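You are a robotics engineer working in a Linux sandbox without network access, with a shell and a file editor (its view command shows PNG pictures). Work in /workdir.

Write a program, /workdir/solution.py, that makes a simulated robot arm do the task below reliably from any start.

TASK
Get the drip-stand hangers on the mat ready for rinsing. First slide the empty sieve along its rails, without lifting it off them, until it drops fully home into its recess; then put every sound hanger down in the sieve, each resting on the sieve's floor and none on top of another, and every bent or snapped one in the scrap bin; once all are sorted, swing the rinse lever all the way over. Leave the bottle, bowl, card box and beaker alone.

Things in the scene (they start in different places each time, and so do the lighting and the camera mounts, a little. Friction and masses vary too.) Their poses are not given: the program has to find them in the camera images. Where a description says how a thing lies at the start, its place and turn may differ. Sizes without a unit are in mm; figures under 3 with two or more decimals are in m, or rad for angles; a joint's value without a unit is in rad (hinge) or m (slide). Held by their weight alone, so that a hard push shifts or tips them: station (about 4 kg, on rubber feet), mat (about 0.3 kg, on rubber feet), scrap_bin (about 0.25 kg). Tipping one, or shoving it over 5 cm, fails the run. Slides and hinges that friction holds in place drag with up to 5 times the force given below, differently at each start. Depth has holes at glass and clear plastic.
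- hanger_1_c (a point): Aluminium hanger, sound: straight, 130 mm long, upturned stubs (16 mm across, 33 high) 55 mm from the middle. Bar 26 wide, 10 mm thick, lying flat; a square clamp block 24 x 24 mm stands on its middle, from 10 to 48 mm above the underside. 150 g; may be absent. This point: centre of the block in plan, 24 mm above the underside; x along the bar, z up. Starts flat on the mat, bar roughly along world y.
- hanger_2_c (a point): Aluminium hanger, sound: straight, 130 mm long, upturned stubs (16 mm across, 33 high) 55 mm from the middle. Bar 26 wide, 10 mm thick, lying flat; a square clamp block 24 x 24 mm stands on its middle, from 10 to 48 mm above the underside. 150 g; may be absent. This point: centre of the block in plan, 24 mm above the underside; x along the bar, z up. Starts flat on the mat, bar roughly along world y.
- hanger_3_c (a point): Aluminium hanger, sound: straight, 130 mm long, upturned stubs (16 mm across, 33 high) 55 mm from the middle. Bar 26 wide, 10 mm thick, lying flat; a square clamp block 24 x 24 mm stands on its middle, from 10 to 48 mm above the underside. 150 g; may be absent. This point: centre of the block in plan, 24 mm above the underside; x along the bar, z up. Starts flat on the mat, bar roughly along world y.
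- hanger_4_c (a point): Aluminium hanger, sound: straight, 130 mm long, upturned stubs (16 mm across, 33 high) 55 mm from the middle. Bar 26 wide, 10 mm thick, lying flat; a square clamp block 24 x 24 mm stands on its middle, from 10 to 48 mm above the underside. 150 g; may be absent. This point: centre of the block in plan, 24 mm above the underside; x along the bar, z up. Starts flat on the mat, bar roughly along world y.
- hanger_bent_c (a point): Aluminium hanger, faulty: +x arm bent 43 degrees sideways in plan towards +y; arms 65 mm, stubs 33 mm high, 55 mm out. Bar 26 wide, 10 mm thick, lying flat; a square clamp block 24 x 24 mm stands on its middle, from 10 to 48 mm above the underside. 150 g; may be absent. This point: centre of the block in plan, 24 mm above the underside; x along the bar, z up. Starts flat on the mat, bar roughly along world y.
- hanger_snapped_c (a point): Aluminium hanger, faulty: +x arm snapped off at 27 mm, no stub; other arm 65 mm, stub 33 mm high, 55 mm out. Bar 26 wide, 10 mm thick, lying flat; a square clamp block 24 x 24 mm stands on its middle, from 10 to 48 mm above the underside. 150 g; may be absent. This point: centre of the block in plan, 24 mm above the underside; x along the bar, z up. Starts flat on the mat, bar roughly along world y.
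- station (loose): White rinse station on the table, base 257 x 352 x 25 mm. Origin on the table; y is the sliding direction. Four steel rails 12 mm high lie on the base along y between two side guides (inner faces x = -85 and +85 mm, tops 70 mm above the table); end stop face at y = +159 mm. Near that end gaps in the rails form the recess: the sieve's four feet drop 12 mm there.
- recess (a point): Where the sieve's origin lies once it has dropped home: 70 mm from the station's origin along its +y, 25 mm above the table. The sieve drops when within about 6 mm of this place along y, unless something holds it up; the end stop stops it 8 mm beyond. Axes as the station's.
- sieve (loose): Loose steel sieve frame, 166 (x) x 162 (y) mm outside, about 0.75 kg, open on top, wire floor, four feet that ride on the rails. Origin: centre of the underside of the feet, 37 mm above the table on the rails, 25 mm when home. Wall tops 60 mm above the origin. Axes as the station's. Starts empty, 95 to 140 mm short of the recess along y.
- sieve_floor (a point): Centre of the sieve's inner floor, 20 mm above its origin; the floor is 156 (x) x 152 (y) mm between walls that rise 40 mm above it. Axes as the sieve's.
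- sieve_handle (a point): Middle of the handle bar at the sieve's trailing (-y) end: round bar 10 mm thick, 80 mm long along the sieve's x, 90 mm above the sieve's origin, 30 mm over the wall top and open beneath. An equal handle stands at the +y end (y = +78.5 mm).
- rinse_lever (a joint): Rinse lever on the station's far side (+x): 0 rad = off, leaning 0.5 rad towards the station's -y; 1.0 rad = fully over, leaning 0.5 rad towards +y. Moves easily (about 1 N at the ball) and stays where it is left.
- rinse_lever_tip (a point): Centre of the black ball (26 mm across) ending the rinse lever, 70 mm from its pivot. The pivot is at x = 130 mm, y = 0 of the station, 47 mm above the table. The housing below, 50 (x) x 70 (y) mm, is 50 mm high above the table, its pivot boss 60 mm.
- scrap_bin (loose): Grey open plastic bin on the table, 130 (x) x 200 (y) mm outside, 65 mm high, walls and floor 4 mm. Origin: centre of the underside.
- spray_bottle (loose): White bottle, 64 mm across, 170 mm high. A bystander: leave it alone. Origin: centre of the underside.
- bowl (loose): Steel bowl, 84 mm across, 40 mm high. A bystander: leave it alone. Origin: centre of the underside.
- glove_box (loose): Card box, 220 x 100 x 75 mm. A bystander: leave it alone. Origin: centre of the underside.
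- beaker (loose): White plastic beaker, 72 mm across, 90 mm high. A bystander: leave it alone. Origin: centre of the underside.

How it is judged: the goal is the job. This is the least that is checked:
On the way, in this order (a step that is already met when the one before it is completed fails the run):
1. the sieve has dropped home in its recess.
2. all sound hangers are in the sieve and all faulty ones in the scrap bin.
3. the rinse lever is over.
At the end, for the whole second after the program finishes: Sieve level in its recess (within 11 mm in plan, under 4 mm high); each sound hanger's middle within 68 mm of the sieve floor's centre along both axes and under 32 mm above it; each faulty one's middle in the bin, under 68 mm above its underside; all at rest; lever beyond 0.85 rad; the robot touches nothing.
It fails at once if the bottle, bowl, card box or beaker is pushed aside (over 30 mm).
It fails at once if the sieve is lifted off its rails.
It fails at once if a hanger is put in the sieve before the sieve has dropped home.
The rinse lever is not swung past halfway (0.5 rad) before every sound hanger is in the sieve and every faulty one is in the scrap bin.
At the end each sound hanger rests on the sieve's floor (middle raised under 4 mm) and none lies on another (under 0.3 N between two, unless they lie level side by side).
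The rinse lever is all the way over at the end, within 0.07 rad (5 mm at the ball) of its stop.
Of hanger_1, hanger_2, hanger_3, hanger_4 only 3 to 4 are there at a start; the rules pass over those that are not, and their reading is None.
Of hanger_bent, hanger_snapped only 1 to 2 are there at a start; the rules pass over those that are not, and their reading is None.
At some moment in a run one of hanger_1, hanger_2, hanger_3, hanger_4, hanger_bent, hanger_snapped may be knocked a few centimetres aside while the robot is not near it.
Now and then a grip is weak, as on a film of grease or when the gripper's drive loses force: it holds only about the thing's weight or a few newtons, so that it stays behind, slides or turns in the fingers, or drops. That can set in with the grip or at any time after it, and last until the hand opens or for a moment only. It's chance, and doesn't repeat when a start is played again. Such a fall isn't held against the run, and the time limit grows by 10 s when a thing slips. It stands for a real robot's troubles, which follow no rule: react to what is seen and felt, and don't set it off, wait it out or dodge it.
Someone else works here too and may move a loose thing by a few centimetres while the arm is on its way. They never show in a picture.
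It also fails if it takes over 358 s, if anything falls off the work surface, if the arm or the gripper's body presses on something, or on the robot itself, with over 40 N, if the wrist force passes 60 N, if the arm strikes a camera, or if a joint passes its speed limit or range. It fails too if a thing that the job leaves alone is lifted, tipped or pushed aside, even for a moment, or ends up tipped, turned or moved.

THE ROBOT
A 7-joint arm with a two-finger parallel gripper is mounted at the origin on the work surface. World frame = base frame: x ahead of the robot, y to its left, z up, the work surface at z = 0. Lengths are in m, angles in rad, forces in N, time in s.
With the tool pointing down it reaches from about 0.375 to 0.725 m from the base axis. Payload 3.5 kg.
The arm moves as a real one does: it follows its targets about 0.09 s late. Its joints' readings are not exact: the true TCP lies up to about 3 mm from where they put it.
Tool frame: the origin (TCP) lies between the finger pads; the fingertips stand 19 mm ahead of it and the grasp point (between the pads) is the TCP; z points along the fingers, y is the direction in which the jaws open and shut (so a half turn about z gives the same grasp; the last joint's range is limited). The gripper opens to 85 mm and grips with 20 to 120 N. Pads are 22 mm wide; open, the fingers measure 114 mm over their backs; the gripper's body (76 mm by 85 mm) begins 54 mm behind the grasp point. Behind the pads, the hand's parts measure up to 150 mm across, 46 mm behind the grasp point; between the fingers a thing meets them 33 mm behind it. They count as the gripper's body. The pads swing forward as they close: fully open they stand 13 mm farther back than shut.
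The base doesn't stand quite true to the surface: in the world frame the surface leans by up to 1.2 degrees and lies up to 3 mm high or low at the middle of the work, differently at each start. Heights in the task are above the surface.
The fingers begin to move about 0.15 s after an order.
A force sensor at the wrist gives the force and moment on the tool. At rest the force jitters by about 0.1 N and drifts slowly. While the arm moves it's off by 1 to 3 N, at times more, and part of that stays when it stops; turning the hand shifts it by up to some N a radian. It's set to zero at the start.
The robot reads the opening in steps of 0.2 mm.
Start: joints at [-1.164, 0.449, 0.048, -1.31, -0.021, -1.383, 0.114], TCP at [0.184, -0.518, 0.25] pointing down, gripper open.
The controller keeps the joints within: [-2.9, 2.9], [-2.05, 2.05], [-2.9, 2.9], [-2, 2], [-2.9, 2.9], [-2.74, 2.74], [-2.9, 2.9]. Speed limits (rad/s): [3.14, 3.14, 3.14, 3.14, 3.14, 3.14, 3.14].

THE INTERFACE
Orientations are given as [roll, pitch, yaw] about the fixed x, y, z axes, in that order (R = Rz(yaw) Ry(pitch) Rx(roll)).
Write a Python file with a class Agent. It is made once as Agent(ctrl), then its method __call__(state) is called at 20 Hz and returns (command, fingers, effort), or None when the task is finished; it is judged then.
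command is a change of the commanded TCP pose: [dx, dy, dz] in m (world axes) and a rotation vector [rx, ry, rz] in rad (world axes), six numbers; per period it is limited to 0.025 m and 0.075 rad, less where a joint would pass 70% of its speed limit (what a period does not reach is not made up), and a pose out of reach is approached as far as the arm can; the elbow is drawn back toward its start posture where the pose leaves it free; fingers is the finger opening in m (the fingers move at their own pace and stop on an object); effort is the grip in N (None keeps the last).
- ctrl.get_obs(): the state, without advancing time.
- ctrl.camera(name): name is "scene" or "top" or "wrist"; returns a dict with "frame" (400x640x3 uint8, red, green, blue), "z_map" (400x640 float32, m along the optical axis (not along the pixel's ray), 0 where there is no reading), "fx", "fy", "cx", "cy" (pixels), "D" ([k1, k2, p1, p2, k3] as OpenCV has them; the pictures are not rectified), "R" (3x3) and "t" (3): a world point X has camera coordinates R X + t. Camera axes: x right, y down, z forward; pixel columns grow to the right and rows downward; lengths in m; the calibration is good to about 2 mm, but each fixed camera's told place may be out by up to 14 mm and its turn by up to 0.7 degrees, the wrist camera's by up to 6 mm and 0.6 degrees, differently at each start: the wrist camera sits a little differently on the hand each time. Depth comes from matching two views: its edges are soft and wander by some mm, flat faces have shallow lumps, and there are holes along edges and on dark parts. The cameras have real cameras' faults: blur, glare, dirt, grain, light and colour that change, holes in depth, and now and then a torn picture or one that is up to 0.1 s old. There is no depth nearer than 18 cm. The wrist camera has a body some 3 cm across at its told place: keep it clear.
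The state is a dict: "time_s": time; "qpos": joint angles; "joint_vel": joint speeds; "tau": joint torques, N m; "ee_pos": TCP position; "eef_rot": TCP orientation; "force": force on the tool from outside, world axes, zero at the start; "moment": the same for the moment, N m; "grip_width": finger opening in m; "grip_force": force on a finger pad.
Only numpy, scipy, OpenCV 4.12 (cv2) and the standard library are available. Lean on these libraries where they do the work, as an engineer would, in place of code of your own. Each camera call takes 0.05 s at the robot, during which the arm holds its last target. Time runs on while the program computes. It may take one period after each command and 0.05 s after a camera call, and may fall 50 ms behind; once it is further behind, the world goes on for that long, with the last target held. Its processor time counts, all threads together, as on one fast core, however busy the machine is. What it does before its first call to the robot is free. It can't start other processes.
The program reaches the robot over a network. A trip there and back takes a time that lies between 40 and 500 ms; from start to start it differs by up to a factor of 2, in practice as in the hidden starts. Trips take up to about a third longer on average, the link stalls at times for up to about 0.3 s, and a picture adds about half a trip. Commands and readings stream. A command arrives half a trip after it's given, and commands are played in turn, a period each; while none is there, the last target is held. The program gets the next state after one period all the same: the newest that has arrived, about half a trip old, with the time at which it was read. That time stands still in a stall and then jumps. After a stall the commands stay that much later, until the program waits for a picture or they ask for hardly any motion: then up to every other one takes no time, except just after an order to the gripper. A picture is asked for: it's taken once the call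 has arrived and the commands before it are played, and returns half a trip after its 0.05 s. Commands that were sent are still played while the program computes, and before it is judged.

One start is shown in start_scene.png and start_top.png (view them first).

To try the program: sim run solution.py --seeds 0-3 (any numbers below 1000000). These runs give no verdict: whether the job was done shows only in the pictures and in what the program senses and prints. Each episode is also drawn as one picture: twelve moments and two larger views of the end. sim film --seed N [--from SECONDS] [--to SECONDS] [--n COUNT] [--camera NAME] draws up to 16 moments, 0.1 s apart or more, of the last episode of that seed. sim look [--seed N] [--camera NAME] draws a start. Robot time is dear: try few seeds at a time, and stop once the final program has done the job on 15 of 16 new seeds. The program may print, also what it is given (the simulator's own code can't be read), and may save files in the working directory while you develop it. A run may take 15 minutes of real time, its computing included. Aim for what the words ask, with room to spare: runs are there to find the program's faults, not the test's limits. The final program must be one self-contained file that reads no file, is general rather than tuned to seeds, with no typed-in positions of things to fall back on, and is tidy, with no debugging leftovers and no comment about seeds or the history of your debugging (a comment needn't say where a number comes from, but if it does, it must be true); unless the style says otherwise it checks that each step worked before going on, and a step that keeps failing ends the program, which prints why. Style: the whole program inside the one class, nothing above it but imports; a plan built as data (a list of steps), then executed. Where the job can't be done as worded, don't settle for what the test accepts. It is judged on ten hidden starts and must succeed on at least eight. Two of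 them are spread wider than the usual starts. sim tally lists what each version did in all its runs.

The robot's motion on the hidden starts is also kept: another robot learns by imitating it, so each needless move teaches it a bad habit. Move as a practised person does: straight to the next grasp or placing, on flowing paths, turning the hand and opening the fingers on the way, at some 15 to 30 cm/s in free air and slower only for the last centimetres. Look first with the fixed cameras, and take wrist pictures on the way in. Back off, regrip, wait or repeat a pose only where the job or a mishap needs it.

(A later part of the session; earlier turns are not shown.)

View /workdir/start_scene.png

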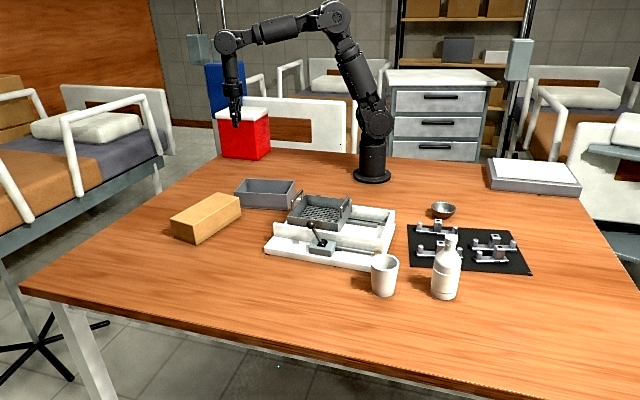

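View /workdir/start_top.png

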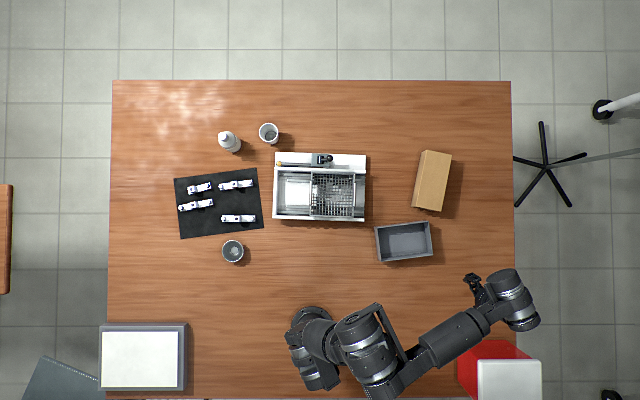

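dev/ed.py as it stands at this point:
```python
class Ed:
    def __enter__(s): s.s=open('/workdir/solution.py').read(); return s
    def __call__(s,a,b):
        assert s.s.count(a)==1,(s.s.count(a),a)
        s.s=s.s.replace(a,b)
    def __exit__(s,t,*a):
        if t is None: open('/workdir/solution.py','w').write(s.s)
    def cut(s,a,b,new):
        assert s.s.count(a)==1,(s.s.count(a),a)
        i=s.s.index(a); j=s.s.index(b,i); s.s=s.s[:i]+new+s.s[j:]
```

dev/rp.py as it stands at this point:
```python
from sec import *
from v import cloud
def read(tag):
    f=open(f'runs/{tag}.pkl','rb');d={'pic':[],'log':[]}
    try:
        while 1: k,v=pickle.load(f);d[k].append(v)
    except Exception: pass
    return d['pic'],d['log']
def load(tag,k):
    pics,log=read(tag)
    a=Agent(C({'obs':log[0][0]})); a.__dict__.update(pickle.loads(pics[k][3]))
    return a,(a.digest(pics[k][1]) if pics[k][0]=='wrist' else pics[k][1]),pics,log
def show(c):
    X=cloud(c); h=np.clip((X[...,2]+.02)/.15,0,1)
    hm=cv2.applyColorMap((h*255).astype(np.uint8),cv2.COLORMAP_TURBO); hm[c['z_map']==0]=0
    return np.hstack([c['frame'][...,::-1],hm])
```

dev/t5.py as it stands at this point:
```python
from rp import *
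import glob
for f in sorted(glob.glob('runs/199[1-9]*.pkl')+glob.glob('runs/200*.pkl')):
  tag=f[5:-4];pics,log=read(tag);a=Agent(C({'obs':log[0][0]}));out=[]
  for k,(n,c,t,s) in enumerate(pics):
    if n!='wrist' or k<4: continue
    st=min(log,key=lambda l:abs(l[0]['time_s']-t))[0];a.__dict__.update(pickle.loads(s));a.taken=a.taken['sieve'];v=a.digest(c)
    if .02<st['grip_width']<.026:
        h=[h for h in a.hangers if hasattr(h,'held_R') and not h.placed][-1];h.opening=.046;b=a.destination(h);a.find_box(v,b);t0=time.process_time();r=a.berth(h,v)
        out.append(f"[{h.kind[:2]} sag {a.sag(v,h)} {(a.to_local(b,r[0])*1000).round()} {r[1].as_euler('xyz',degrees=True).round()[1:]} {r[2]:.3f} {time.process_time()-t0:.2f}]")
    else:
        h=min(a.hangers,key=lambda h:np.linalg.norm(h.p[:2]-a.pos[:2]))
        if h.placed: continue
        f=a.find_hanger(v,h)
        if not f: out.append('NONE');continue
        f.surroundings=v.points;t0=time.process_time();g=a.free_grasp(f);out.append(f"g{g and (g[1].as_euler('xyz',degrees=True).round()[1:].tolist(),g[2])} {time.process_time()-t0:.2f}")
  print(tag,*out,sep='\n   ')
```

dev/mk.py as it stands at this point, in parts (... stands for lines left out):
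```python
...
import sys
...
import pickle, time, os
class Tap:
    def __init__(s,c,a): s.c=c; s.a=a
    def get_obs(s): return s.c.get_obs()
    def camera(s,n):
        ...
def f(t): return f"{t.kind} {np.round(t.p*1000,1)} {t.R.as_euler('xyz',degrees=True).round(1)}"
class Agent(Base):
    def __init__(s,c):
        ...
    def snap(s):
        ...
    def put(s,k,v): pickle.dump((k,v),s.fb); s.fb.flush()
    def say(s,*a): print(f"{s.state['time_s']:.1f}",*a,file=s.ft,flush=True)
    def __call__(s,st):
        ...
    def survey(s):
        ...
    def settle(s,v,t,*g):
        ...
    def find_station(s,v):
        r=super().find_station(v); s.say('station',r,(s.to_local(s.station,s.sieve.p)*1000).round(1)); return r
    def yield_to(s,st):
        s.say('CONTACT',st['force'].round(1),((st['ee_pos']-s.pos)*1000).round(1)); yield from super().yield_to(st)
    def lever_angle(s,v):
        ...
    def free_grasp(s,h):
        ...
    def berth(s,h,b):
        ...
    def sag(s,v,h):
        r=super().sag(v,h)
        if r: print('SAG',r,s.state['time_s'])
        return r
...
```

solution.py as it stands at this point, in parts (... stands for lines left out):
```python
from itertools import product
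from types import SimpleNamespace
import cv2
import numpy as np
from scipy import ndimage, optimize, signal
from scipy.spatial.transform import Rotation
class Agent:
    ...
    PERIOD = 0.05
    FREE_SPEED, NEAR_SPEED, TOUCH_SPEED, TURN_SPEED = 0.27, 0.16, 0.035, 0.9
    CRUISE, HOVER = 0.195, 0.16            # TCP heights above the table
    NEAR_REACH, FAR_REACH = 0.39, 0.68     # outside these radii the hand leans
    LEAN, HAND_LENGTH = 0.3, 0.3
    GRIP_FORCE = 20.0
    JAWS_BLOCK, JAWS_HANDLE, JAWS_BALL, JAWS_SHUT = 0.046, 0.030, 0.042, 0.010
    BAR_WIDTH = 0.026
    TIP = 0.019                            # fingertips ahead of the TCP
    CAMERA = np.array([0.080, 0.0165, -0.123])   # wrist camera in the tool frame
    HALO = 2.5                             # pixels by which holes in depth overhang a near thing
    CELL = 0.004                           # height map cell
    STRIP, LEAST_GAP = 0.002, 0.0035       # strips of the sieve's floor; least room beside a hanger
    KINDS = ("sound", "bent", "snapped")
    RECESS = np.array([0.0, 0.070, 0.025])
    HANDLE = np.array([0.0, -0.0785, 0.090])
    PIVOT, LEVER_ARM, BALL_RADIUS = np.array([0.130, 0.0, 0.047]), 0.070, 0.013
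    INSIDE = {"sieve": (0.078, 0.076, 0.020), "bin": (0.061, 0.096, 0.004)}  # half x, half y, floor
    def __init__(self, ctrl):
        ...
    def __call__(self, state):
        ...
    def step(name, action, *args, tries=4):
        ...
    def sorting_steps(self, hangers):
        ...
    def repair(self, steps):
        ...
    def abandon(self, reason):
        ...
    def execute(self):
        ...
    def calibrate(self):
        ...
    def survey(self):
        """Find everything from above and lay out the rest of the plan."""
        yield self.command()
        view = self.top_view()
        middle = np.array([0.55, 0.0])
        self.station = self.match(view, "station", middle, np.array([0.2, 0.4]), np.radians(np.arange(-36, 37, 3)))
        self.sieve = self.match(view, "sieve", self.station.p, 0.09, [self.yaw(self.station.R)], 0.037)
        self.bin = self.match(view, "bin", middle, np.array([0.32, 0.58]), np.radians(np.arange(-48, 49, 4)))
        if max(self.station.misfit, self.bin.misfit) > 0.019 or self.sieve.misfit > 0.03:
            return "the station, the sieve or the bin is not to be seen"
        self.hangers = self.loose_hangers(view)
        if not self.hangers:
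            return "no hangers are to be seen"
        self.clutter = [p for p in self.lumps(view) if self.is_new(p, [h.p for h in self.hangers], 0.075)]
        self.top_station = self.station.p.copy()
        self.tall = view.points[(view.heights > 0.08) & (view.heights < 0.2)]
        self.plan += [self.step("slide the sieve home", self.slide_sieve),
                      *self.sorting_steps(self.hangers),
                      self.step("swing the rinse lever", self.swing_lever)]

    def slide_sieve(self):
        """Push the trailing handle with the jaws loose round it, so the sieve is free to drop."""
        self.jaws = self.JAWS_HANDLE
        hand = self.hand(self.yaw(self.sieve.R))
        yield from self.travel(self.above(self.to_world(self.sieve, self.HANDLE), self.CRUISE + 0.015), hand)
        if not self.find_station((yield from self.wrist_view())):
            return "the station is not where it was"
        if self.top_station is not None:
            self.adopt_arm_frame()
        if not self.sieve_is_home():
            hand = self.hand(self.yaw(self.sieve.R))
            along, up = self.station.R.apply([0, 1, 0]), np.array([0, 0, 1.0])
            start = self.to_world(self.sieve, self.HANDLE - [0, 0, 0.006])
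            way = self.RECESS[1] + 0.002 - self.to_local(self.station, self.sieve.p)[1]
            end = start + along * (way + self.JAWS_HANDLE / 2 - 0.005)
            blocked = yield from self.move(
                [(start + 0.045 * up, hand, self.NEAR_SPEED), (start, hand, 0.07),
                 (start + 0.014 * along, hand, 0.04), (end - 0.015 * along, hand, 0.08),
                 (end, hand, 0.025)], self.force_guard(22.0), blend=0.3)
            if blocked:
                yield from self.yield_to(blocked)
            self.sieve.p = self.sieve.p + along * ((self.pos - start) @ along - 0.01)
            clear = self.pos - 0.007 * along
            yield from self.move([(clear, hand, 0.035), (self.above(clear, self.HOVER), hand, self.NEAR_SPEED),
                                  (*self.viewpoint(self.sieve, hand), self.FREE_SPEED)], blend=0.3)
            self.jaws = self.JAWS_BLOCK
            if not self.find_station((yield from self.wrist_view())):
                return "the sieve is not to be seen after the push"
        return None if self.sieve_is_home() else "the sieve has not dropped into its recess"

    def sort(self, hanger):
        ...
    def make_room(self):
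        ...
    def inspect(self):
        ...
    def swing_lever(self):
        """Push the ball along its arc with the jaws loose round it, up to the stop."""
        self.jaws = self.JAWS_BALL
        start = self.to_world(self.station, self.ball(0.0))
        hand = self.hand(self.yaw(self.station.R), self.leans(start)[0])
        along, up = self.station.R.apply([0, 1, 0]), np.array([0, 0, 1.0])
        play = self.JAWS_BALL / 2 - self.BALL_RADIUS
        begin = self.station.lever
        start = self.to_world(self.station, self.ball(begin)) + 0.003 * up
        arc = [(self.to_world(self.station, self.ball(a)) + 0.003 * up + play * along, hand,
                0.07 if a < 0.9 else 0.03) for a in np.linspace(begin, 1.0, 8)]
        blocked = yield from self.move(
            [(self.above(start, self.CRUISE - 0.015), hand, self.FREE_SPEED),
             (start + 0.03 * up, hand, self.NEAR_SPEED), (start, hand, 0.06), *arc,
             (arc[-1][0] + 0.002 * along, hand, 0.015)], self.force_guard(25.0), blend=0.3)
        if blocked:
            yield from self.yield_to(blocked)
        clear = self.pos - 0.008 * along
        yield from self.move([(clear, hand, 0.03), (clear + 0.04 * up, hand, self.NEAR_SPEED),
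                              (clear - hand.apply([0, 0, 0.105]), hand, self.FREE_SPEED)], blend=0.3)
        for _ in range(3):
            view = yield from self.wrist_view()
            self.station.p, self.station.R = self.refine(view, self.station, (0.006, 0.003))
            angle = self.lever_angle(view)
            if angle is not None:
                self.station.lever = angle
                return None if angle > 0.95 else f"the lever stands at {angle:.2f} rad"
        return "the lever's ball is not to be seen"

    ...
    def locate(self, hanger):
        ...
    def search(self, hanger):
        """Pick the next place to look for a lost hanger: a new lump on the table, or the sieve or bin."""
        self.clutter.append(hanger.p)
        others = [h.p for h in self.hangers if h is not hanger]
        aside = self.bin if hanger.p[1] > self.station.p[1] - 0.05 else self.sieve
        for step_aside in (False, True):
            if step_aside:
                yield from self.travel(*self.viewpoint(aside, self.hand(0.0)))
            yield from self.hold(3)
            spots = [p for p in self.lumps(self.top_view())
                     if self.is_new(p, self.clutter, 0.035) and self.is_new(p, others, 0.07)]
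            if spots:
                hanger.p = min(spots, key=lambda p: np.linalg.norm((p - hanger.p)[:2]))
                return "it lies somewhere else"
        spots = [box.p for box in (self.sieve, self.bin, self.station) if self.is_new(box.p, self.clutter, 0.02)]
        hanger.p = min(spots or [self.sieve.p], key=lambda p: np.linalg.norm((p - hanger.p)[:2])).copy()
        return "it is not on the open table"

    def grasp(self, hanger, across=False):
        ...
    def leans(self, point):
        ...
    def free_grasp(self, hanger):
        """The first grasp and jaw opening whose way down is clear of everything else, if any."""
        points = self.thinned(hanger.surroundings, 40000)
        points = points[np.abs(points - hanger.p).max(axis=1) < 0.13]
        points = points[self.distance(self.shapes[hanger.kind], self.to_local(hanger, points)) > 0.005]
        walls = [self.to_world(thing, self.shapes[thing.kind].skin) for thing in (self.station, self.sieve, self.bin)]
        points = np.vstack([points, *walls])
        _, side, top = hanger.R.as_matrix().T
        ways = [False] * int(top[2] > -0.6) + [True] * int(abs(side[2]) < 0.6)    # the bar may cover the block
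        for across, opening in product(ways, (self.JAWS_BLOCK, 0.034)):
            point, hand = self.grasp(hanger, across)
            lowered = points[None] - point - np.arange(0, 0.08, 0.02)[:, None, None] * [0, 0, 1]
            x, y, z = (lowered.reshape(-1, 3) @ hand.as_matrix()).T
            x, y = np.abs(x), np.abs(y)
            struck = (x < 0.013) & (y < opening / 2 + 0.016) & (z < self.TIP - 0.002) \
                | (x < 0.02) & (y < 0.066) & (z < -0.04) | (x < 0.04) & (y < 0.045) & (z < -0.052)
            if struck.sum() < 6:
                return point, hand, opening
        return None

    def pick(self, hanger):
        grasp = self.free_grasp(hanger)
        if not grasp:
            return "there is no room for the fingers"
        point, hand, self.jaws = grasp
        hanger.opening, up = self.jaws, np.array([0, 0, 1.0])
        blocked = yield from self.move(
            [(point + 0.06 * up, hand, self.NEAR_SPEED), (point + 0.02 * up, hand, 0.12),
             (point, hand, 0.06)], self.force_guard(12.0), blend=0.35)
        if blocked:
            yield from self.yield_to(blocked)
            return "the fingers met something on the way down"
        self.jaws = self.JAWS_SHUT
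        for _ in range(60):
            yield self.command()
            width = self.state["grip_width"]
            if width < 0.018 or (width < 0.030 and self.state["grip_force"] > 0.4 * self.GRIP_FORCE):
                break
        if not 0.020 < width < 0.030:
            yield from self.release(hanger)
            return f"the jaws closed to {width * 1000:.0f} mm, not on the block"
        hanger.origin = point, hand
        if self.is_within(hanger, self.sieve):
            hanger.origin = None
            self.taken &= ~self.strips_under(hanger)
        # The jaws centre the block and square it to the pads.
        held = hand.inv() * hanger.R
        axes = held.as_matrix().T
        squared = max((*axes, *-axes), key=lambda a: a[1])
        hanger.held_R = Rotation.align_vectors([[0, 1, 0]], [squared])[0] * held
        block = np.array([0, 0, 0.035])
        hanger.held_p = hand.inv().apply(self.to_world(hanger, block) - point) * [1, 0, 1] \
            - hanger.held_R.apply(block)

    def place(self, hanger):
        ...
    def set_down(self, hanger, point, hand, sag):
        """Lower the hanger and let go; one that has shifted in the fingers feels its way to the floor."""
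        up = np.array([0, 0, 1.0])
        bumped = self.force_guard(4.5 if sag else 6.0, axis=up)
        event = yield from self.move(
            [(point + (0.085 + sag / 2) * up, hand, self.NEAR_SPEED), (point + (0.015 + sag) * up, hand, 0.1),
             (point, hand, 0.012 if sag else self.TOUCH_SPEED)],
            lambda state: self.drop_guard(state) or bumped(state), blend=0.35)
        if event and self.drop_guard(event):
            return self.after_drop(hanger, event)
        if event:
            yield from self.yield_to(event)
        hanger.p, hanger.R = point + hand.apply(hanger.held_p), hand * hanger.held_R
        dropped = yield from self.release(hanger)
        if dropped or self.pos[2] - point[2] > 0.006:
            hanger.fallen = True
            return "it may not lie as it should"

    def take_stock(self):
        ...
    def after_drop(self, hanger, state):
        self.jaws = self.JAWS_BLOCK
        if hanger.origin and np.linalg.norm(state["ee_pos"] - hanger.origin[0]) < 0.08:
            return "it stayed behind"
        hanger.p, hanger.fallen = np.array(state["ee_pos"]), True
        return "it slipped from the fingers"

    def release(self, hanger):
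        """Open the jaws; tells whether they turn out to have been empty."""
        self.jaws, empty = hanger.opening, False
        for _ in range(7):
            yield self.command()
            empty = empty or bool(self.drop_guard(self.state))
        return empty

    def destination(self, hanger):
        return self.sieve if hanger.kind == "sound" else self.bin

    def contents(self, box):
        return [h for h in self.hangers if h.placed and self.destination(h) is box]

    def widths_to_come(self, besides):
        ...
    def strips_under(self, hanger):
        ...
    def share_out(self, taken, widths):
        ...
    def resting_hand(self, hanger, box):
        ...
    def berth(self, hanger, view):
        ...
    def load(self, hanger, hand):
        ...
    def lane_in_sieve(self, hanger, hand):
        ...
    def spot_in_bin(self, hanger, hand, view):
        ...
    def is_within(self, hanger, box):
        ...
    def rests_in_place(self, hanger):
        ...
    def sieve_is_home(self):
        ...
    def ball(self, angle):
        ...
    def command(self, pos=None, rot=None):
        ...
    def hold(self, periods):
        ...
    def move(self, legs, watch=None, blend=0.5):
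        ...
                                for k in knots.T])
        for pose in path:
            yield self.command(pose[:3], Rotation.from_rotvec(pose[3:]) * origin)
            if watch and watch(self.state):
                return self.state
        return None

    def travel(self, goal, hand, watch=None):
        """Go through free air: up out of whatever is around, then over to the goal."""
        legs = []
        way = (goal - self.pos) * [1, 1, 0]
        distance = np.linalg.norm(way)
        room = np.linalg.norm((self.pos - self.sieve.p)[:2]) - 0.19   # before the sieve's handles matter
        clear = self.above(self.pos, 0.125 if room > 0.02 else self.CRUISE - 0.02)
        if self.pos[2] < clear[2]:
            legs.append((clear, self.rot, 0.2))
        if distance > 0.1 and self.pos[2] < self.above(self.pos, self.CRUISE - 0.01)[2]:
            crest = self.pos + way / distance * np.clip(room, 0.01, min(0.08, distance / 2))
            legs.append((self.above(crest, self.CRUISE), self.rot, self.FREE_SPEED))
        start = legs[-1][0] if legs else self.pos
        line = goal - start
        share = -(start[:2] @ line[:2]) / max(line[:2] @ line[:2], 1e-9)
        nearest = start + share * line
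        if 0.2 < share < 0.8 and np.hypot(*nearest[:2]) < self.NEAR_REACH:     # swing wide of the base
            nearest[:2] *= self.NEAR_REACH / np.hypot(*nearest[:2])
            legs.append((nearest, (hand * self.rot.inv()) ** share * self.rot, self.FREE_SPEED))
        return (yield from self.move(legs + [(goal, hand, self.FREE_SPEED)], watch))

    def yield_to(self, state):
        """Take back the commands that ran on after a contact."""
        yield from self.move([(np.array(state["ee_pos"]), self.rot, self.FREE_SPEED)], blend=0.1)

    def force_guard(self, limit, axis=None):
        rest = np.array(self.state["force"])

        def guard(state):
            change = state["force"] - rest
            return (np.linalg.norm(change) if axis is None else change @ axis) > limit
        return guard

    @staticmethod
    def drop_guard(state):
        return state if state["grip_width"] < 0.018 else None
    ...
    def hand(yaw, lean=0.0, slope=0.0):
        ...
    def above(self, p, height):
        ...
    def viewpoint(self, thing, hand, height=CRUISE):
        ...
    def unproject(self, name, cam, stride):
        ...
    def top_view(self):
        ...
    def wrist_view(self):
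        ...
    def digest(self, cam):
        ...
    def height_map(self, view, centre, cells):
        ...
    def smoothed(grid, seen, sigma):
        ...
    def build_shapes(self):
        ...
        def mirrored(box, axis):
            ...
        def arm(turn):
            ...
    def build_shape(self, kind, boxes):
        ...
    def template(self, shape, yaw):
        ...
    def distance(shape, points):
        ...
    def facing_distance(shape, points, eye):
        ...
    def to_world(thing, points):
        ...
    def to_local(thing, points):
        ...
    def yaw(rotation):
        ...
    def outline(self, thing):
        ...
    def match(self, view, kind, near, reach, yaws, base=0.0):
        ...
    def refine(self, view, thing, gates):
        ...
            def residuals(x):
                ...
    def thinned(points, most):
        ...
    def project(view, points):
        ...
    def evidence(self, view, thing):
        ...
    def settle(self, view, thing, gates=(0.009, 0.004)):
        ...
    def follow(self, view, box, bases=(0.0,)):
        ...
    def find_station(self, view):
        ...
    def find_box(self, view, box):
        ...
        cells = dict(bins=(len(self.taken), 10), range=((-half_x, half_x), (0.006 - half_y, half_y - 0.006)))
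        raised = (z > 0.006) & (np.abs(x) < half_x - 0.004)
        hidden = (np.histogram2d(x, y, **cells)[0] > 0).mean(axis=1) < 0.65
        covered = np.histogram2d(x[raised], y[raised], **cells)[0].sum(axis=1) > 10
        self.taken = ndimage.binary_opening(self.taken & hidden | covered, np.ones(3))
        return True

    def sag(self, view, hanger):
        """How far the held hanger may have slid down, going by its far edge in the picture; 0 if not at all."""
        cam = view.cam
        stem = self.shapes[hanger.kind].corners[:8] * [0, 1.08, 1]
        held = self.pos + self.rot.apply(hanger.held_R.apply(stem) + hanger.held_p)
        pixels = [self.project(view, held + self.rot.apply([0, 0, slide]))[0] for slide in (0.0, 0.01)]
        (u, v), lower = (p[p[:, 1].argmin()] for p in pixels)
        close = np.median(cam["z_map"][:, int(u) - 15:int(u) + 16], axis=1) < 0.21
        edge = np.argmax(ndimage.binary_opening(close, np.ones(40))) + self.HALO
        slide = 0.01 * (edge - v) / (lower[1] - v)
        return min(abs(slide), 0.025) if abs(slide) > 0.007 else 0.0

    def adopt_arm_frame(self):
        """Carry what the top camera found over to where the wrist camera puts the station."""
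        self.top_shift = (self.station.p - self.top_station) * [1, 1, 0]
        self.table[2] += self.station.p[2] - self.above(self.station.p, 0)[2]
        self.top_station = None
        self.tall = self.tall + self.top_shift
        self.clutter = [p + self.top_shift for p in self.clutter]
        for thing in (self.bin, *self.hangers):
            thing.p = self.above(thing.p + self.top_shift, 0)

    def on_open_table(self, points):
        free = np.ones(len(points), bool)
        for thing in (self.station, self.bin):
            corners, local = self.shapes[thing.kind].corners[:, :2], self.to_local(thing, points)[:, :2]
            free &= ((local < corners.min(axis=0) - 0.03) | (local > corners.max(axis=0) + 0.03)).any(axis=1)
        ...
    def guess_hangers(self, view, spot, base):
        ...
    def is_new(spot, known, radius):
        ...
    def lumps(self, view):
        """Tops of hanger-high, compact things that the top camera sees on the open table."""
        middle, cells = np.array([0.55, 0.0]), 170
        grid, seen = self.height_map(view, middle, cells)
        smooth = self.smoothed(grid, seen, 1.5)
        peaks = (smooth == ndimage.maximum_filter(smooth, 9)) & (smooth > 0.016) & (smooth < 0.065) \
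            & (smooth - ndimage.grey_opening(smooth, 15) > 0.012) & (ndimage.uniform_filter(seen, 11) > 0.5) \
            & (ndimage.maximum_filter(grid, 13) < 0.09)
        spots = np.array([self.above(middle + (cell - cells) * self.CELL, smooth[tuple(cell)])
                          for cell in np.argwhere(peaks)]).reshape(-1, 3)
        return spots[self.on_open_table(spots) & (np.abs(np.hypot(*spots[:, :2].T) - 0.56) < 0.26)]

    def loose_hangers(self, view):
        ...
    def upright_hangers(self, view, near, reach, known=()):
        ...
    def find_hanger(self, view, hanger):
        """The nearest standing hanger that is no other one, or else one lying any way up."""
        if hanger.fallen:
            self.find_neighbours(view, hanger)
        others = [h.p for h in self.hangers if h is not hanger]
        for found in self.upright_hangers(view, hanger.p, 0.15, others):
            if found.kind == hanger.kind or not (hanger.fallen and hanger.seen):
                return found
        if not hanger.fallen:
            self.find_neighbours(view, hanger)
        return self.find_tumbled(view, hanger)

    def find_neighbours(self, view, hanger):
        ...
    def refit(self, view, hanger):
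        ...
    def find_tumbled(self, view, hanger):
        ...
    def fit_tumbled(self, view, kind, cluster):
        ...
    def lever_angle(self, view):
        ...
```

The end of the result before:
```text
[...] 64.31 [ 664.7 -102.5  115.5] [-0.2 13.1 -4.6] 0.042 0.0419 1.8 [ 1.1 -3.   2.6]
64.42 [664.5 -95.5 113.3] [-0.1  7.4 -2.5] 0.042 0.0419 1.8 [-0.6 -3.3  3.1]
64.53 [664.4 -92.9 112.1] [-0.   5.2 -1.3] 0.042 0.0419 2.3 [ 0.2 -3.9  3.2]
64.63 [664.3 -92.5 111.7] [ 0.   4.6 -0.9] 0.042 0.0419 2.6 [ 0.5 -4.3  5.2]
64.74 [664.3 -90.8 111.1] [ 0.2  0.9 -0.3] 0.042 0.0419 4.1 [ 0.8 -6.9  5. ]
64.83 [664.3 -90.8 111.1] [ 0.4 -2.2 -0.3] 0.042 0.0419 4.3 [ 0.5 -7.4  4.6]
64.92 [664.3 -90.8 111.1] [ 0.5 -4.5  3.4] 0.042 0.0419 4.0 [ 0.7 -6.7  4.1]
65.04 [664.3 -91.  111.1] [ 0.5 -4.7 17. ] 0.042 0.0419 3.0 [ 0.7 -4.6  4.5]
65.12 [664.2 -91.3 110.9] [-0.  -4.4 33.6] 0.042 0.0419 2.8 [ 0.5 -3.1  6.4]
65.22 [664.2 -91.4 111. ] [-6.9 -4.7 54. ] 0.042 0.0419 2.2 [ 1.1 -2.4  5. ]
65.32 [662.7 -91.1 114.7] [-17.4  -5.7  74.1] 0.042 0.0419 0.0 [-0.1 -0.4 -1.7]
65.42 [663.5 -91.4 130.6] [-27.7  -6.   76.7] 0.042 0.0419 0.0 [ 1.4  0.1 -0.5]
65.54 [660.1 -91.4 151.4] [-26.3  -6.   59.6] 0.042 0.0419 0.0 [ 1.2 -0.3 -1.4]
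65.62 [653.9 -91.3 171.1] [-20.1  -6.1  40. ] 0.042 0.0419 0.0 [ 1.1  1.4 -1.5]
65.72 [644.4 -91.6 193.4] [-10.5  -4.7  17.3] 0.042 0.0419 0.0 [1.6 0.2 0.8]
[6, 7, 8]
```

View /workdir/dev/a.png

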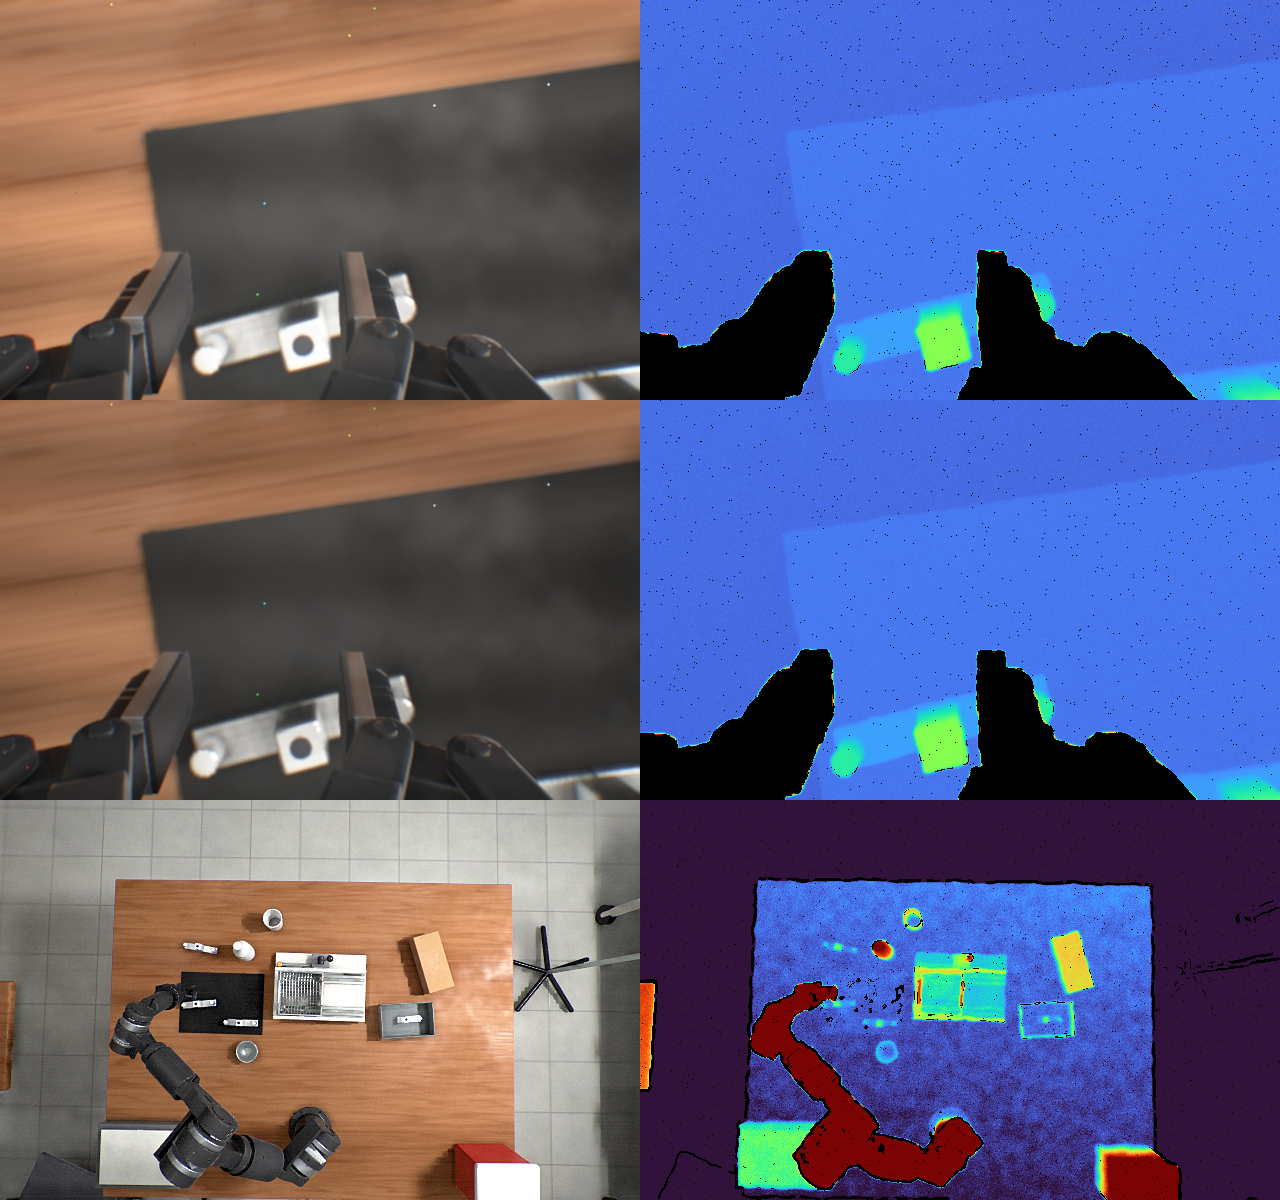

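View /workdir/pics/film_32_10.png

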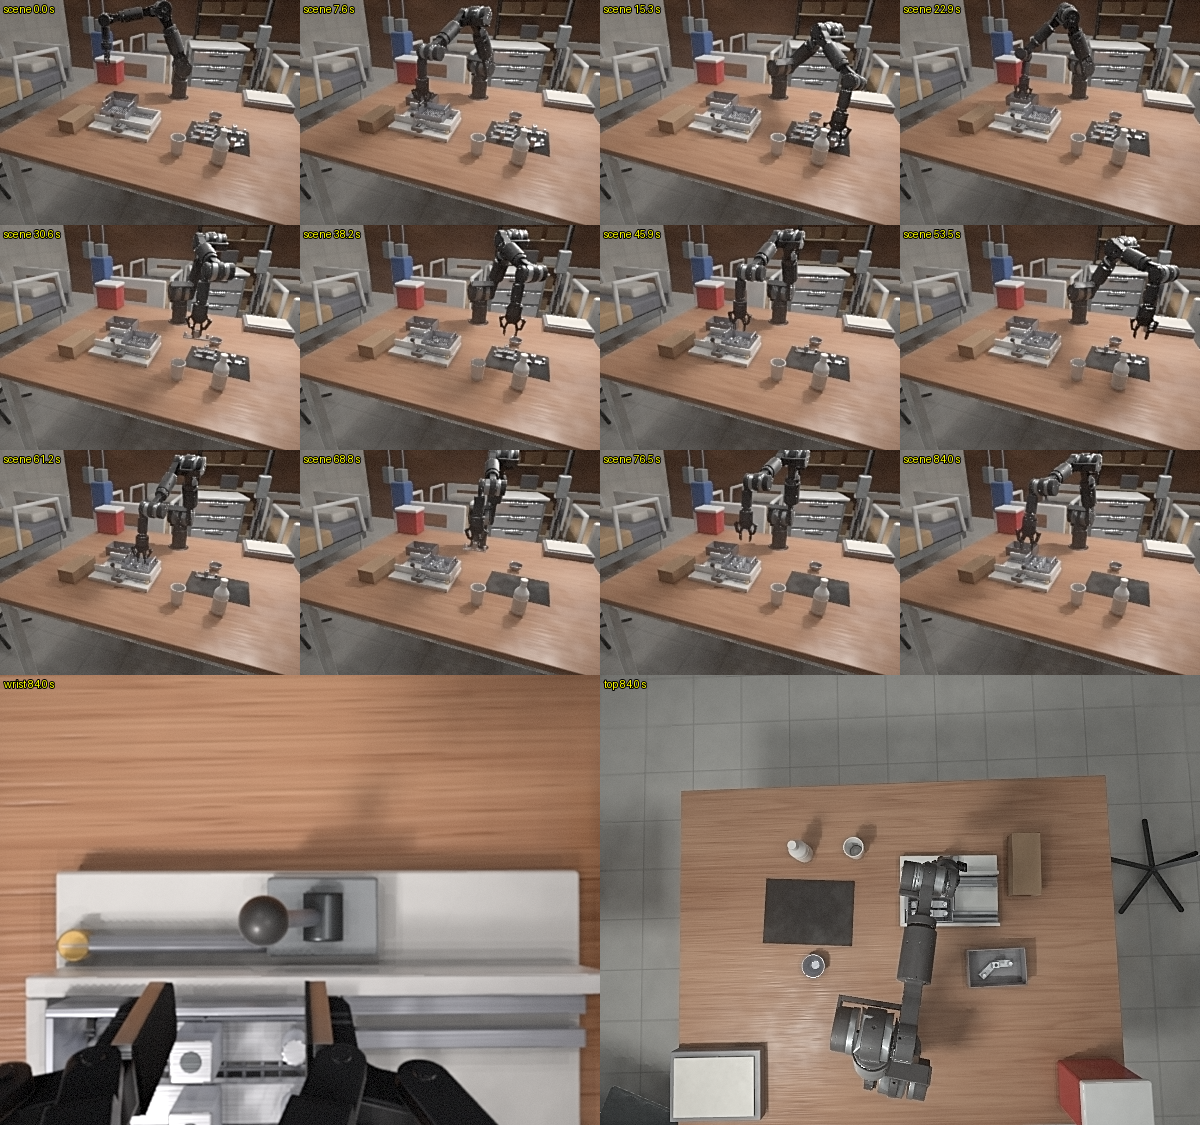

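```bash
cd /workdir/dev; python3 - <<'E'
from ed import *
with Ed() as rep:
  cut=rep.cut
  cut("    def sag(","    def adopt_arm",'''    def sag(self, view, hanger):
        """How far the held hanger has slid toward the fingertips, from the outline of its far side."""
        body = hanger.held_R.apply(self.shapes[hanger.kind].corners) + hanger.held_p
        stem = self.project(view, self.pos + self.rot.apply(body[:8]))[0]
        top = int(stem[:, 1].min()) - 50
        close = (view.cam["z_map"][top:top + 76] < 0.2).astype(np.uint8)
        close = cv2.erode(cv2.morphologyEx(close, cv2.MORPH_OPEN, np.ones((7, 7))), np.ones((3, 3)))

        def mismatch(shift):
            pixels = self.project(view, self.pos + self.rot.apply(body + shift))[0] - [0, top]
            drawn = np.zeros_like(close)
            for part in np.rint(16 * pixels).astype(np.int32).reshape(-1, 8, 2):
                cv2.fillConvexPoly(drawn, cv2.convexHull(part), 1, shift=4)
            return np.count_nonzero(drawn != close)
        shift = np.zeros(3)
        for step, slides, offsets in ((0.003, range(-1, 10), range(-2, 3)), (0.0007, range(-4, 5), range(-3, 4))):
            # A step sideways as well keeps the far edge on its row, so that the bar's length decides.
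            shift = min((shift + step * np.array([0.5 * x - 0.4 * z, 0, z]) for z in slides for x in np.add(
                offsets, round(0.8 * z * (step > 0.001)))), key=mismatch)
        return shift[2]

''')
E
cat > t6.py <<'E'
from rp import *
import glob
for f in sorted(glob.glob('runs/2*.pkl')+glob.glob('runs/199[1-9]*.pkl')):
  tag=f[5:-4];pics,log=read(tag);a=Agent(C({'obs':log[0][0]}));out=[]
  for k,(n,c,t,s) in enumerate(pics):
    if n!='wrist' or k<4: continue
    i=np.argmin([abs(l[0]['time_s']-t) for l in log]);st=log[i][0]
    if .02<st['grip_width']<.026:
        a.__dict__.update(pickle.loads(s));v=a.digest(c)
        h=[h for h in a.hangers if hasattr(h,'held_R') and not h.placed][-1]
        if len(sys.argv)<2:
          Rt=Rotation.from_matrix(c['R'].T@np.array([[0,1,0],[-.9507,0,-.3101],[-.3101,0,.9507]]));a.rot=Rt;a.pos=-c['R'].T@c['t']-Rt.apply([.0797,.01653,-.12336])
        t0=time.process_time();out.append(f"{h.kind[:2]}:{a.sag(v,h)*1000:.1f}")
  print(tag,*out,round(time.process_time()-t0,3))
E
OMP_NUM_THREADS=1 python3 t6.py
```

```text
19910650_47 sn:3.0 so:3.0 so:3.7 so:2.3 0.006
19910652_70 sn:2.8 be:2.1 0.006
19910674_35 be:6.2 so:2.3 so:0.0 so:-1.4 so:0.0 so:0.0 0.007
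19910948_91 be:4.4 so:2.1 so:0.9 so:2.1 so:1.6 0.006
19970300_9 sn:3.0 be:1.6 so:0.7 so:0.9 so:0.9 so:2.3 0.007
19996731_15 be:5.3 so:2.3 so:3.0 so:1.6 so:1.6 0.006
20014650_15 sn:3.0 so:0.9 so:4.4 so:2.3 so:0.9 0.006
20032771_13 sn:3.0 so:0.0 so:1.4 so:0.7 so:1.6 0.007
20337962_34 sn:3.7 be:3.7 so:2.3 so:1.4 so:1.6 0.006
20436939_86 sn:2.1 be:1.4 so:3.2 so:1.4 so:2.3 so:2.3 0.007
20436950_6 be:4.4 so:3.0 so:4.4 so:2.3 0.006
20436978_7 be:6.2 so:0.0 so:1.4 so:1.4 so:7.6 0.007
20437035_54 be:0.9 sn:2.8 so:3.7 so:2.1 so:3.7 so:2.3 0.006
20519972_85 sn:5.3 so:3.0 so:0.9 so:1.6 0.006
20548062_44 be:3.0 so:3.9 so:3.7 so:4.4 so:2.8 0.006
20551528_85 sn:3.0 so:3.2 so:3.0 so:1.6 0.006
```

```bash
cd /workdir/dev; python3 - <<'E'
from rp import *
import glob
for f in sorted(glob.glob('runs/2*.pkl')):
  tag=f[5:-4];_,log=read(tag);W=np.array([l[0]['grip_width'] for l in log]);F=np.array([l[0]['force'][2] for l in log])
  ks=[k for k in range(30,len(W)) if .022<W[k-1]<.0245 and W[k]>.0245]
  print(tag,[round(F[k-6:k].max()-np.median(F[k-25:k-8]),1) for k in ks].__repr__().replace('np.float64',''), 'grasp',[round(float(F[k-1:k+6].max()),1) for k in range(30,len(W)) if W[k-1]>.0245 and W[k]<.0245])
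E
```

```text
20014650_15 [(-0.2), (3.5), (-0.2), (7.5), (3.8)] grasp [3.2, 5.5, 5.8, 7.6, 6.7]
20032771_13 [(5.3), (6.5), (8.3), (3.4), (10.3)] grasp [0.9, 5.4, 5.8, 4.4, 5.8]
20337962_34 [(0.3), (0.0), (9.4), (9.2), (8.5)] grasp [4.5, 0.3, 8.6, 5.5, 5.5]
20436939_86 [(1.4), (0.7), (-0.0), (-0.6), (0.5), (0.7)] grasp [1.2, 1.2, 1.1, 8.3, 7.8, 4.8]
20436950_6 [(0.2), (1.2), (0.4), (7.3)] grasp [4.3, 2.5, 3.5, 7.1]
20436978_7 [(0.4), (-0.2), (7.4), (1.7), (8.1), (47.1)] grasp [3.2, 8.7, 5.1, 5.9, 6.7, 8.0]
20437035_54 [(0.0), (0.6), (2.1), (1.3), (4.1), (6.1)] grasp [3.1, 4.5, 2.7, 4.4, 4.7, 2.8]
20519972_85 [(4.7), (0.3), (3.6), (5.5)] grasp [3.6, 3.3, 6.4, 6.4]
20548062_44 [(-0.1), (1.0), (3.9), (4.9), (6.1)] grasp [2.7, 5.9, 7.3, 3.1, 6.7]
20551528_85 [(0.1), (8.5), (3.5), (3.6)] grasp [5.7, 0.7, 5.8, 5.3, 3.3]
```

```bash
cd /workdir/dev; python3 - <<'E'
from ed import *
with Ed() as rep:
  cut=rep.cut
  rep('''            # A step sideways as well keeps the far edge on its row, so that the bar's length decides.
            shift = min((shift + step * np.array([0.5 * x - 0.4 * z, 0, z]) for z in slides for x in np.add(
                offsets, round(0.8 * z * (step > 0.001)))), key=mismatch)
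        return shift[2]
''','''            shift = min((shift + step * np.array([x / 2, 0, z]) for z in slides for x in offsets), key=mismatch)
        return max(shift[2] - 0.001, 0.0)
''')
  rep("((0.003, range(-1, 10), range(-2, 3)), (0.0007, range(-4, 5), range(-3, 4)))","((0.002, range(-1, 15), range(-6, 7)), (0.0007, range(-3, 4), range(-4, 5)))")
  rep('''        """Lower the hanger and let go; one that has shifted in the fingers feels its way to the floor."""
        up = np.array([0, 0, 1.0])
        bumped = self.force_guard(4.5 if sag else 6.0, axis=up)
        event = yield from self.move(
            [(point + (0.085 + sag / 2) * up, hand, self.NEAR_SPEED), (point + (0.015 + sag) * up, hand, 0.1),
             (point, hand, 0.012 if sag else self.TOUCH_SPEED)],
            lambda state: self.drop_guard(state) or bumped(state), blend=0.35)
''','''        """Lower the hanger, allowing for its sag in the fingers, and let go."""
        up = np.array([0, 0, 1.0])
        hanger.held_p = hanger.held_p + [0, 0, sag]
        point = point - hand.apply([0, 0, sag])
        bumped = self.force_guard(6.0, axis=up)
        event = yield from self.move(
            [(point + 0.085 * up, hand, self.NEAR_SPEED), (point + 0.012 * up, hand, 0.1),
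             (point, hand, self.TOUCH_SPEED)], lambda state: self.drop_guard(state) or bumped(state), blend=0.35)
''')
  rep('''            clear = self.pos - 0.007 * along
            yield from self.move([(clear, hand, 0.035), (self.above(clear, self.HOVER), hand, self.NEAR_SPEED),
                                  (*self.viewpoint(self.sieve, hand), self.FREE_SPEED)], blend=0.3)
            self.jaws = self.JAWS_BLOCK
''','''            yield from self.open_jaws(self.JAWS_BLOCK)
            yield from self.travel(*self.viewpoint(self.sieve, hand))
''')
  rep("(arc[-1][0] + 0.002 * along, hand, 0.015)]","(arc[-1][0] + 0.003 * along, hand, 0.015)]")
  rep('''        clear = self.pos - 0.008 * along
        yield from self.move([(clear, hand, 0.03), (clear + 0.04 * up, hand, self.NEAR_SPEED),
                              (clear - hand.apply([0, 0, 0.105]), hand, self.FREE_SPEED)], blend=0.3)
''','''        yield from self.open_jaws(self.JAWS_BALL + 0.016)
        yield from self.move([(self.pos - hand.apply([0, 0, 0.105]), hand, 0.2)])
''')
  cut("    def release(","    def destination",'''    def open_jaws(self, opening):
        """Let go; tells whether the jaws were shut on nothing meanwhile."""
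        self.jaws, empty = opening, False
        for _ in range(6):
            yield self.command()
            empty = empty or bool(self.drop_guard(self.state))
        return empty

''')
  rep("            yield from self.release(hanger)","            yield from self.open_jaws(hanger.opening)")
  rep("yield from self.release(hanger)","yield from self.open_jaws(hanger.opening)")
  rep("points = np.vstack([points, *walls])","points = np.vstack([points, *walls, self.tall[self.on_open_table(self.tall)]])")
  rep("- 0.56) < 0.26)]","- 0.59) < 0.29)]")
  rep('''        others = [h.p for h in self.hangers if h is not hanger]
        for found in self.upright_hangers''','''        if hanger.seen:
            found = self.settle(view, SimpleNamespace(kind=hanger.kind, p=hanger.p, R=hanger.R))
            if found.score > 0.78 and np.linalg.norm(found.p - hanger.p) < 0.005:
                return found
        others = [h.p for h in self.hangers if h is not hanger]
        for found in self.upright_hangers''')
  rep('"""The nearest standing hanger that is no other one, or else one lying any way up."""','"""The hanger where it last was, else the nearest standing one that is no other, else a tumbled one."""')
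  cut("    def travel(","    def yield_to",'''    def travel(self, goal, hand, watch=None):
        """Go through free air: up out of whatever is around, then over to the goal."""
        way = (goal - self.pos) * [1, 1, 0]
        distance = np.linalg.norm(way)
        way /= max(distance, 1e-6)
        room = np.linalg.norm((self.pos - self.sieve.p)[:2]) - 0.19     # before the sieve's handles matter
        clear = self.above(self.pos, 0.125 if room > 0.02 else self.CRUISE - 0.02)
        crest = self.above(self.pos + way * np.clip(room, 0.01, max(min(0.08, distance / 2), 0.01)), self.CRUISE)
        legs = [(clear, self.rot, 0.2)] if self.pos[2] < clear[2] else []

        reached = np.clip((self.tall - self.pos) @ way, 0, distance)
        beside = np.abs(self.rot.inv().apply((self.tall - self.pos - reached[:, None] * way) * [1, 1, 0]))
        in_the_way = (beside[:, 0] < 0.05) & (beside[:, 1] < 0.09) & (self.tall[:, 2] > self.above(self.pos, 0.125)[2])
        if distance > 0.05 and in_the_way.any():
            over = self.tall[in_the_way, 2].max() + 0.075
            legs = [(np.r_[(self.pos + way * s)[:2], over], self.rot, self.FREE_SPEED) for s in np.clip(
                [reached[in_the_way].min() - 0.03, reached[in_the_way].max() + 0.1], 0, distance)]
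            legs.insert(0, (np.r_[self.pos[:2], max(clear[2], self.pos[2])], self.rot, 0.2))
        elif distance > 0.1 and self.pos[2] < crest[2] - 0.01:
            legs.append((crest, self.rot, self.FREE_SPEED))

        start = legs[-1][0] if legs else self.pos
        line = goal - start
        share = -(start[:2] @ line[:2]) / max(line[:2] @ line[:2], 1e-9)
        nearest = start + share * line
        if 0.2 < share < 0.8 and np.hypot(*nearest[:2]) < self.NEAR_REACH:     # swing wide of the base
            nearest[:2] *= self.NEAR_REACH / np.hypot(*nearest[:2])
            legs.append((nearest, (hand * self.rot.inv()) ** share * self.rot, self.FREE_SPEED))
        return (yield from self.move(legs + [(goal, hand, self.FREE_SPEED)], watch))

''')
  rep('''        self.tall = view.points[(view.heights > 0.08) & (view.heights < 0.2)]
''','''        tall = view.points[(view.heights > 0.08) & (view.heights < 0.2)]
        self.tall = tall[self.on_open_table(tall) & self.is_apart(tall, self.pos, 0.2)]
''')
  rep("self.tall[self.on_open_table(self.tall)]","self.tall")
  rep("self.is_apart(tall, self.pos, 0.2)","(np.hypot(*tall[:, :2].T) > 0.3)\n                         & (np.hypot(*(tall - self.pos)[:, :2].T) > 0.2)")
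s=open('mk.py').read().replace("if r: print('SAG',r,s.state['time_s'])","s.say('sag',r)\n        if r>.0055: print('SAG',r,s.state['time_s'])")
s=s.replace("    def sag(s","""    def move(s,legs,*a,**k):
        if max(l[0][2] for l in legs)>.235: print('HIGH',round(s.state['time_s'],1),[l[0].round(2).tolist() for l in legs])
        return (yield from super().move(legs,*a,**k))
    def sag(s""")
open('mk.py','w').write(s)
E
OMP_NUM_THREADS=1 python3 t6.py | tail -9; cat > drop.txt <<'E'

_A=Agent
class Agent(_A):
    """dev only: lets go of some hangers in mid-air to exercise the recovery"""
    n=0; t=None; left=0; was=False; rng=np.random.default_rng()
    def __call__(s,st):
        r=super().__call__(st)
        if r is None: return r
        shut=s.jaws==s.JAWS_SHUT
        if shut and not s.was:
            s.n+=1; s.t=int(s.rng.uniform(38,85)) if s.n in(1,4,7) else None
        s.was=shut
        if shut and s.t is not None:
            s.t-=1
            if s.t==0: s.left=5; print('DROP at',s.pos.round(3),round(st['time_s'],1))
        if s.left>0:
            s.left-=1; return r[0],0.032,r[2]
        return r
E
python3 mk.py drop.txt; cd ..; sim run dev/logged.py --seeds 15-20
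```

```text
20032771_13 sn:2.3 so:0.0 so:0.4 so:0.0 so:0.3 0.012
20337962_34 sn:3.0 be:2.3 so:1.0 so:1.0 so:0.3 0.012
20436939_86 sn:1.0 be:0.3 so:1.0 so:0.4 so:1.1 so:1.0 0.012
20436950_6 be:3.0 so:2.3 so:3.0 so:1.7 0.012
20436978_7 be:3.7 so:0.0 so:0.3 so:0.3 so:7.0 0.013
20437035_54 be:1.7 sn:1.7 so:3.0 so:1.1 so:2.9 so:1.7 0.013
20519972_85 sn:4.4 so:2.4 so:0.3 so:1.1 0.012
20548062_44 be:2.3 so:3.0 so:2.3 so:3.7 so:1.1 0.012
20551528_85 sn:1.7 so:2.3 so:2.9 so:0.3 0.012
seed 15: ran (74.55 s, 2.66 s of it while the program computed)
  peaks (forces smoothed over 0.04 s; joint_speed as a share of its limit): {'wrist_N': 12.57, 'joint_speed': 0.57}; upsets: ['hanger_4 knocked at 33.6 s']
  printed:
    tag 20771462_23
    DROP at [ 0.335 -0.413  0.188] 17.3
    SAG 0.0169 18.0
    18.5 s, sort a hanger: it slipped from the fingers
    38.1 s, sort a hanger: it stayed behind
    DROP at [ 0.464 -0.01   0.088] 45.5
    lever 1.0097926092218878
    Sieve home, hangers sorted, lever over.
    ['sn', 'so', 'so', 'so', 'so']
seed 16: ran (83.34 s, 2.79 s of it while the program computed)
  peaks (forces smoothed over 0.04 s; joint_speed as a share of its limit): {'wrist_N': 13.69, 'joint_speed': 0.38}; upsets: ['scrap_bin was moved 20 mm at 2.5 s']
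  printed:
    tag 20771537_37
    4.1 s, slide the sieve home: the station is not where it was
    DROP at [0.41  0.282 0.191] 17.1
    18.1 s, sort a hanger: it slipped from the fingers
    DROP at [ 0.442 -0.034  0.196] 52.9
    53.9 s, sort a hanger: it slipped from the fingers
    lever 0.9945734339869563
    Sieve home, hangers sorted, lever over.
    ['sn', 'be', 'so', 'so', 'so']
seed 17: stopped at 22.66 s: the force at the wrist passed 60 N (22.66 s, 2.25 s of it while the program computed)
  peaks (forces smoothed over 0.04 s; joint_speed as a share of its limit): {'wrist_N': 60.75, 'joint_speed': 0.3}
  printed:
    tag 20771469_98
    DROP at [0.406 0.133 0.198] 17.1
    18.1 s, sort a hanger: it slipped from the fingers
seed 18: ran (113.87 s, 4.14 s of it while the program computed)
  peaks (forces smoothed over 0.04 s; joint_speed as a share of its limit): {'wrist_N': 7.19, 'joint_speed': 0.31}; upsets: ['hanger_3 knocked at 7.0 s', 'scrap_bin was moved 35 mm at 19.7 s']
  printed:
    tag 20771552_66
    DROP at [ 0.395 -0.203  0.193] 18.8
    19.8 s, sort a hanger: it slipped from the fingers
    SAG 0.0057 28.4083
    DROP at [0.492 0.295 0.199] 54.1
    55.0 s, sort a hanger: it slipped from the fingers
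    DROP at [0.49  0.135 0.197] 81.6
    83.0 s, sort a hanger: it slipped from the fingers
    SAG 0.0057 91.8167
    lever 0.9937621163617159
    Sieve home, hangers sorted, lever over.
    ['so', 'be', 'sn', 'so', 'so', 'so']
seed 19: stopped at 77.61 s: the force at the wrist passed 60 N (77.61 s, 2.38 s of it while the program computed)
  peaks (forces smoothed over 0.04 s; joint_speed as a share of its limit): {'wrist_N': 60.91, 'joint_speed': 0.27}; upsets: ['hanger_snapped knocked at 11.1 s']
  printed:
    tag 20806647_91
    DROP at [ 0.398 -0.013  0.191] 16.6
    17.8 s, sort a hanger: it slipped from the fingers
    48.1 s, sort a hanger: it stayed behind
    DROP at [ 0.469 -0.066  0.139] 76.6
seed 20: ran (23.5 s, 2.36 s of it while the program computed)
  peaks (forces smoothed over 0.04 s; joint_speed as a share of its limit): {'wrist_N': 7.11, 'joint_speed': 0.28}; upsets: ['scrap_bin was moved 26 mm at 2.5 s']
  printed:
    tag 20885344_70
    DROP at [0.391 0.055 0.191] 15.7
    16.6 s, sort a hanger: it slipped from the fingers
    17.9 s, sort a hanger: there is no room for the fingers
    19.7 s, sort a hanger: there is no room for the fingers
    20.3 s, sort a hanger: there is no room for the fingers
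    20.9 s, sort a hanger: there is no room for the fingers
    21.5 s, sort a hanger: there is no room for the fingers
    22.0 s, sort a hanger: there is no room for the fingers
    Giving up: could not sort a hanger: there is no room for the fingers
    ['so', 'sn', 'so', 'so', 'so']
seed 15 drawn, picture: /workdir/pics/film_38_15.png
seed 16 drawn, picture: /workdir/pics/film_38_16.png
seed 17 drawn, picture: /workdir/pics/film_38_17.png
seed 18 drawn, picture: /workdir/pics/film_38_18.png
seed 19 drawn, picture: /workdir/pics/film_38_19.png
seed 20 drawn, picture: /workdir/pics/film_38_20.png
6 run
```

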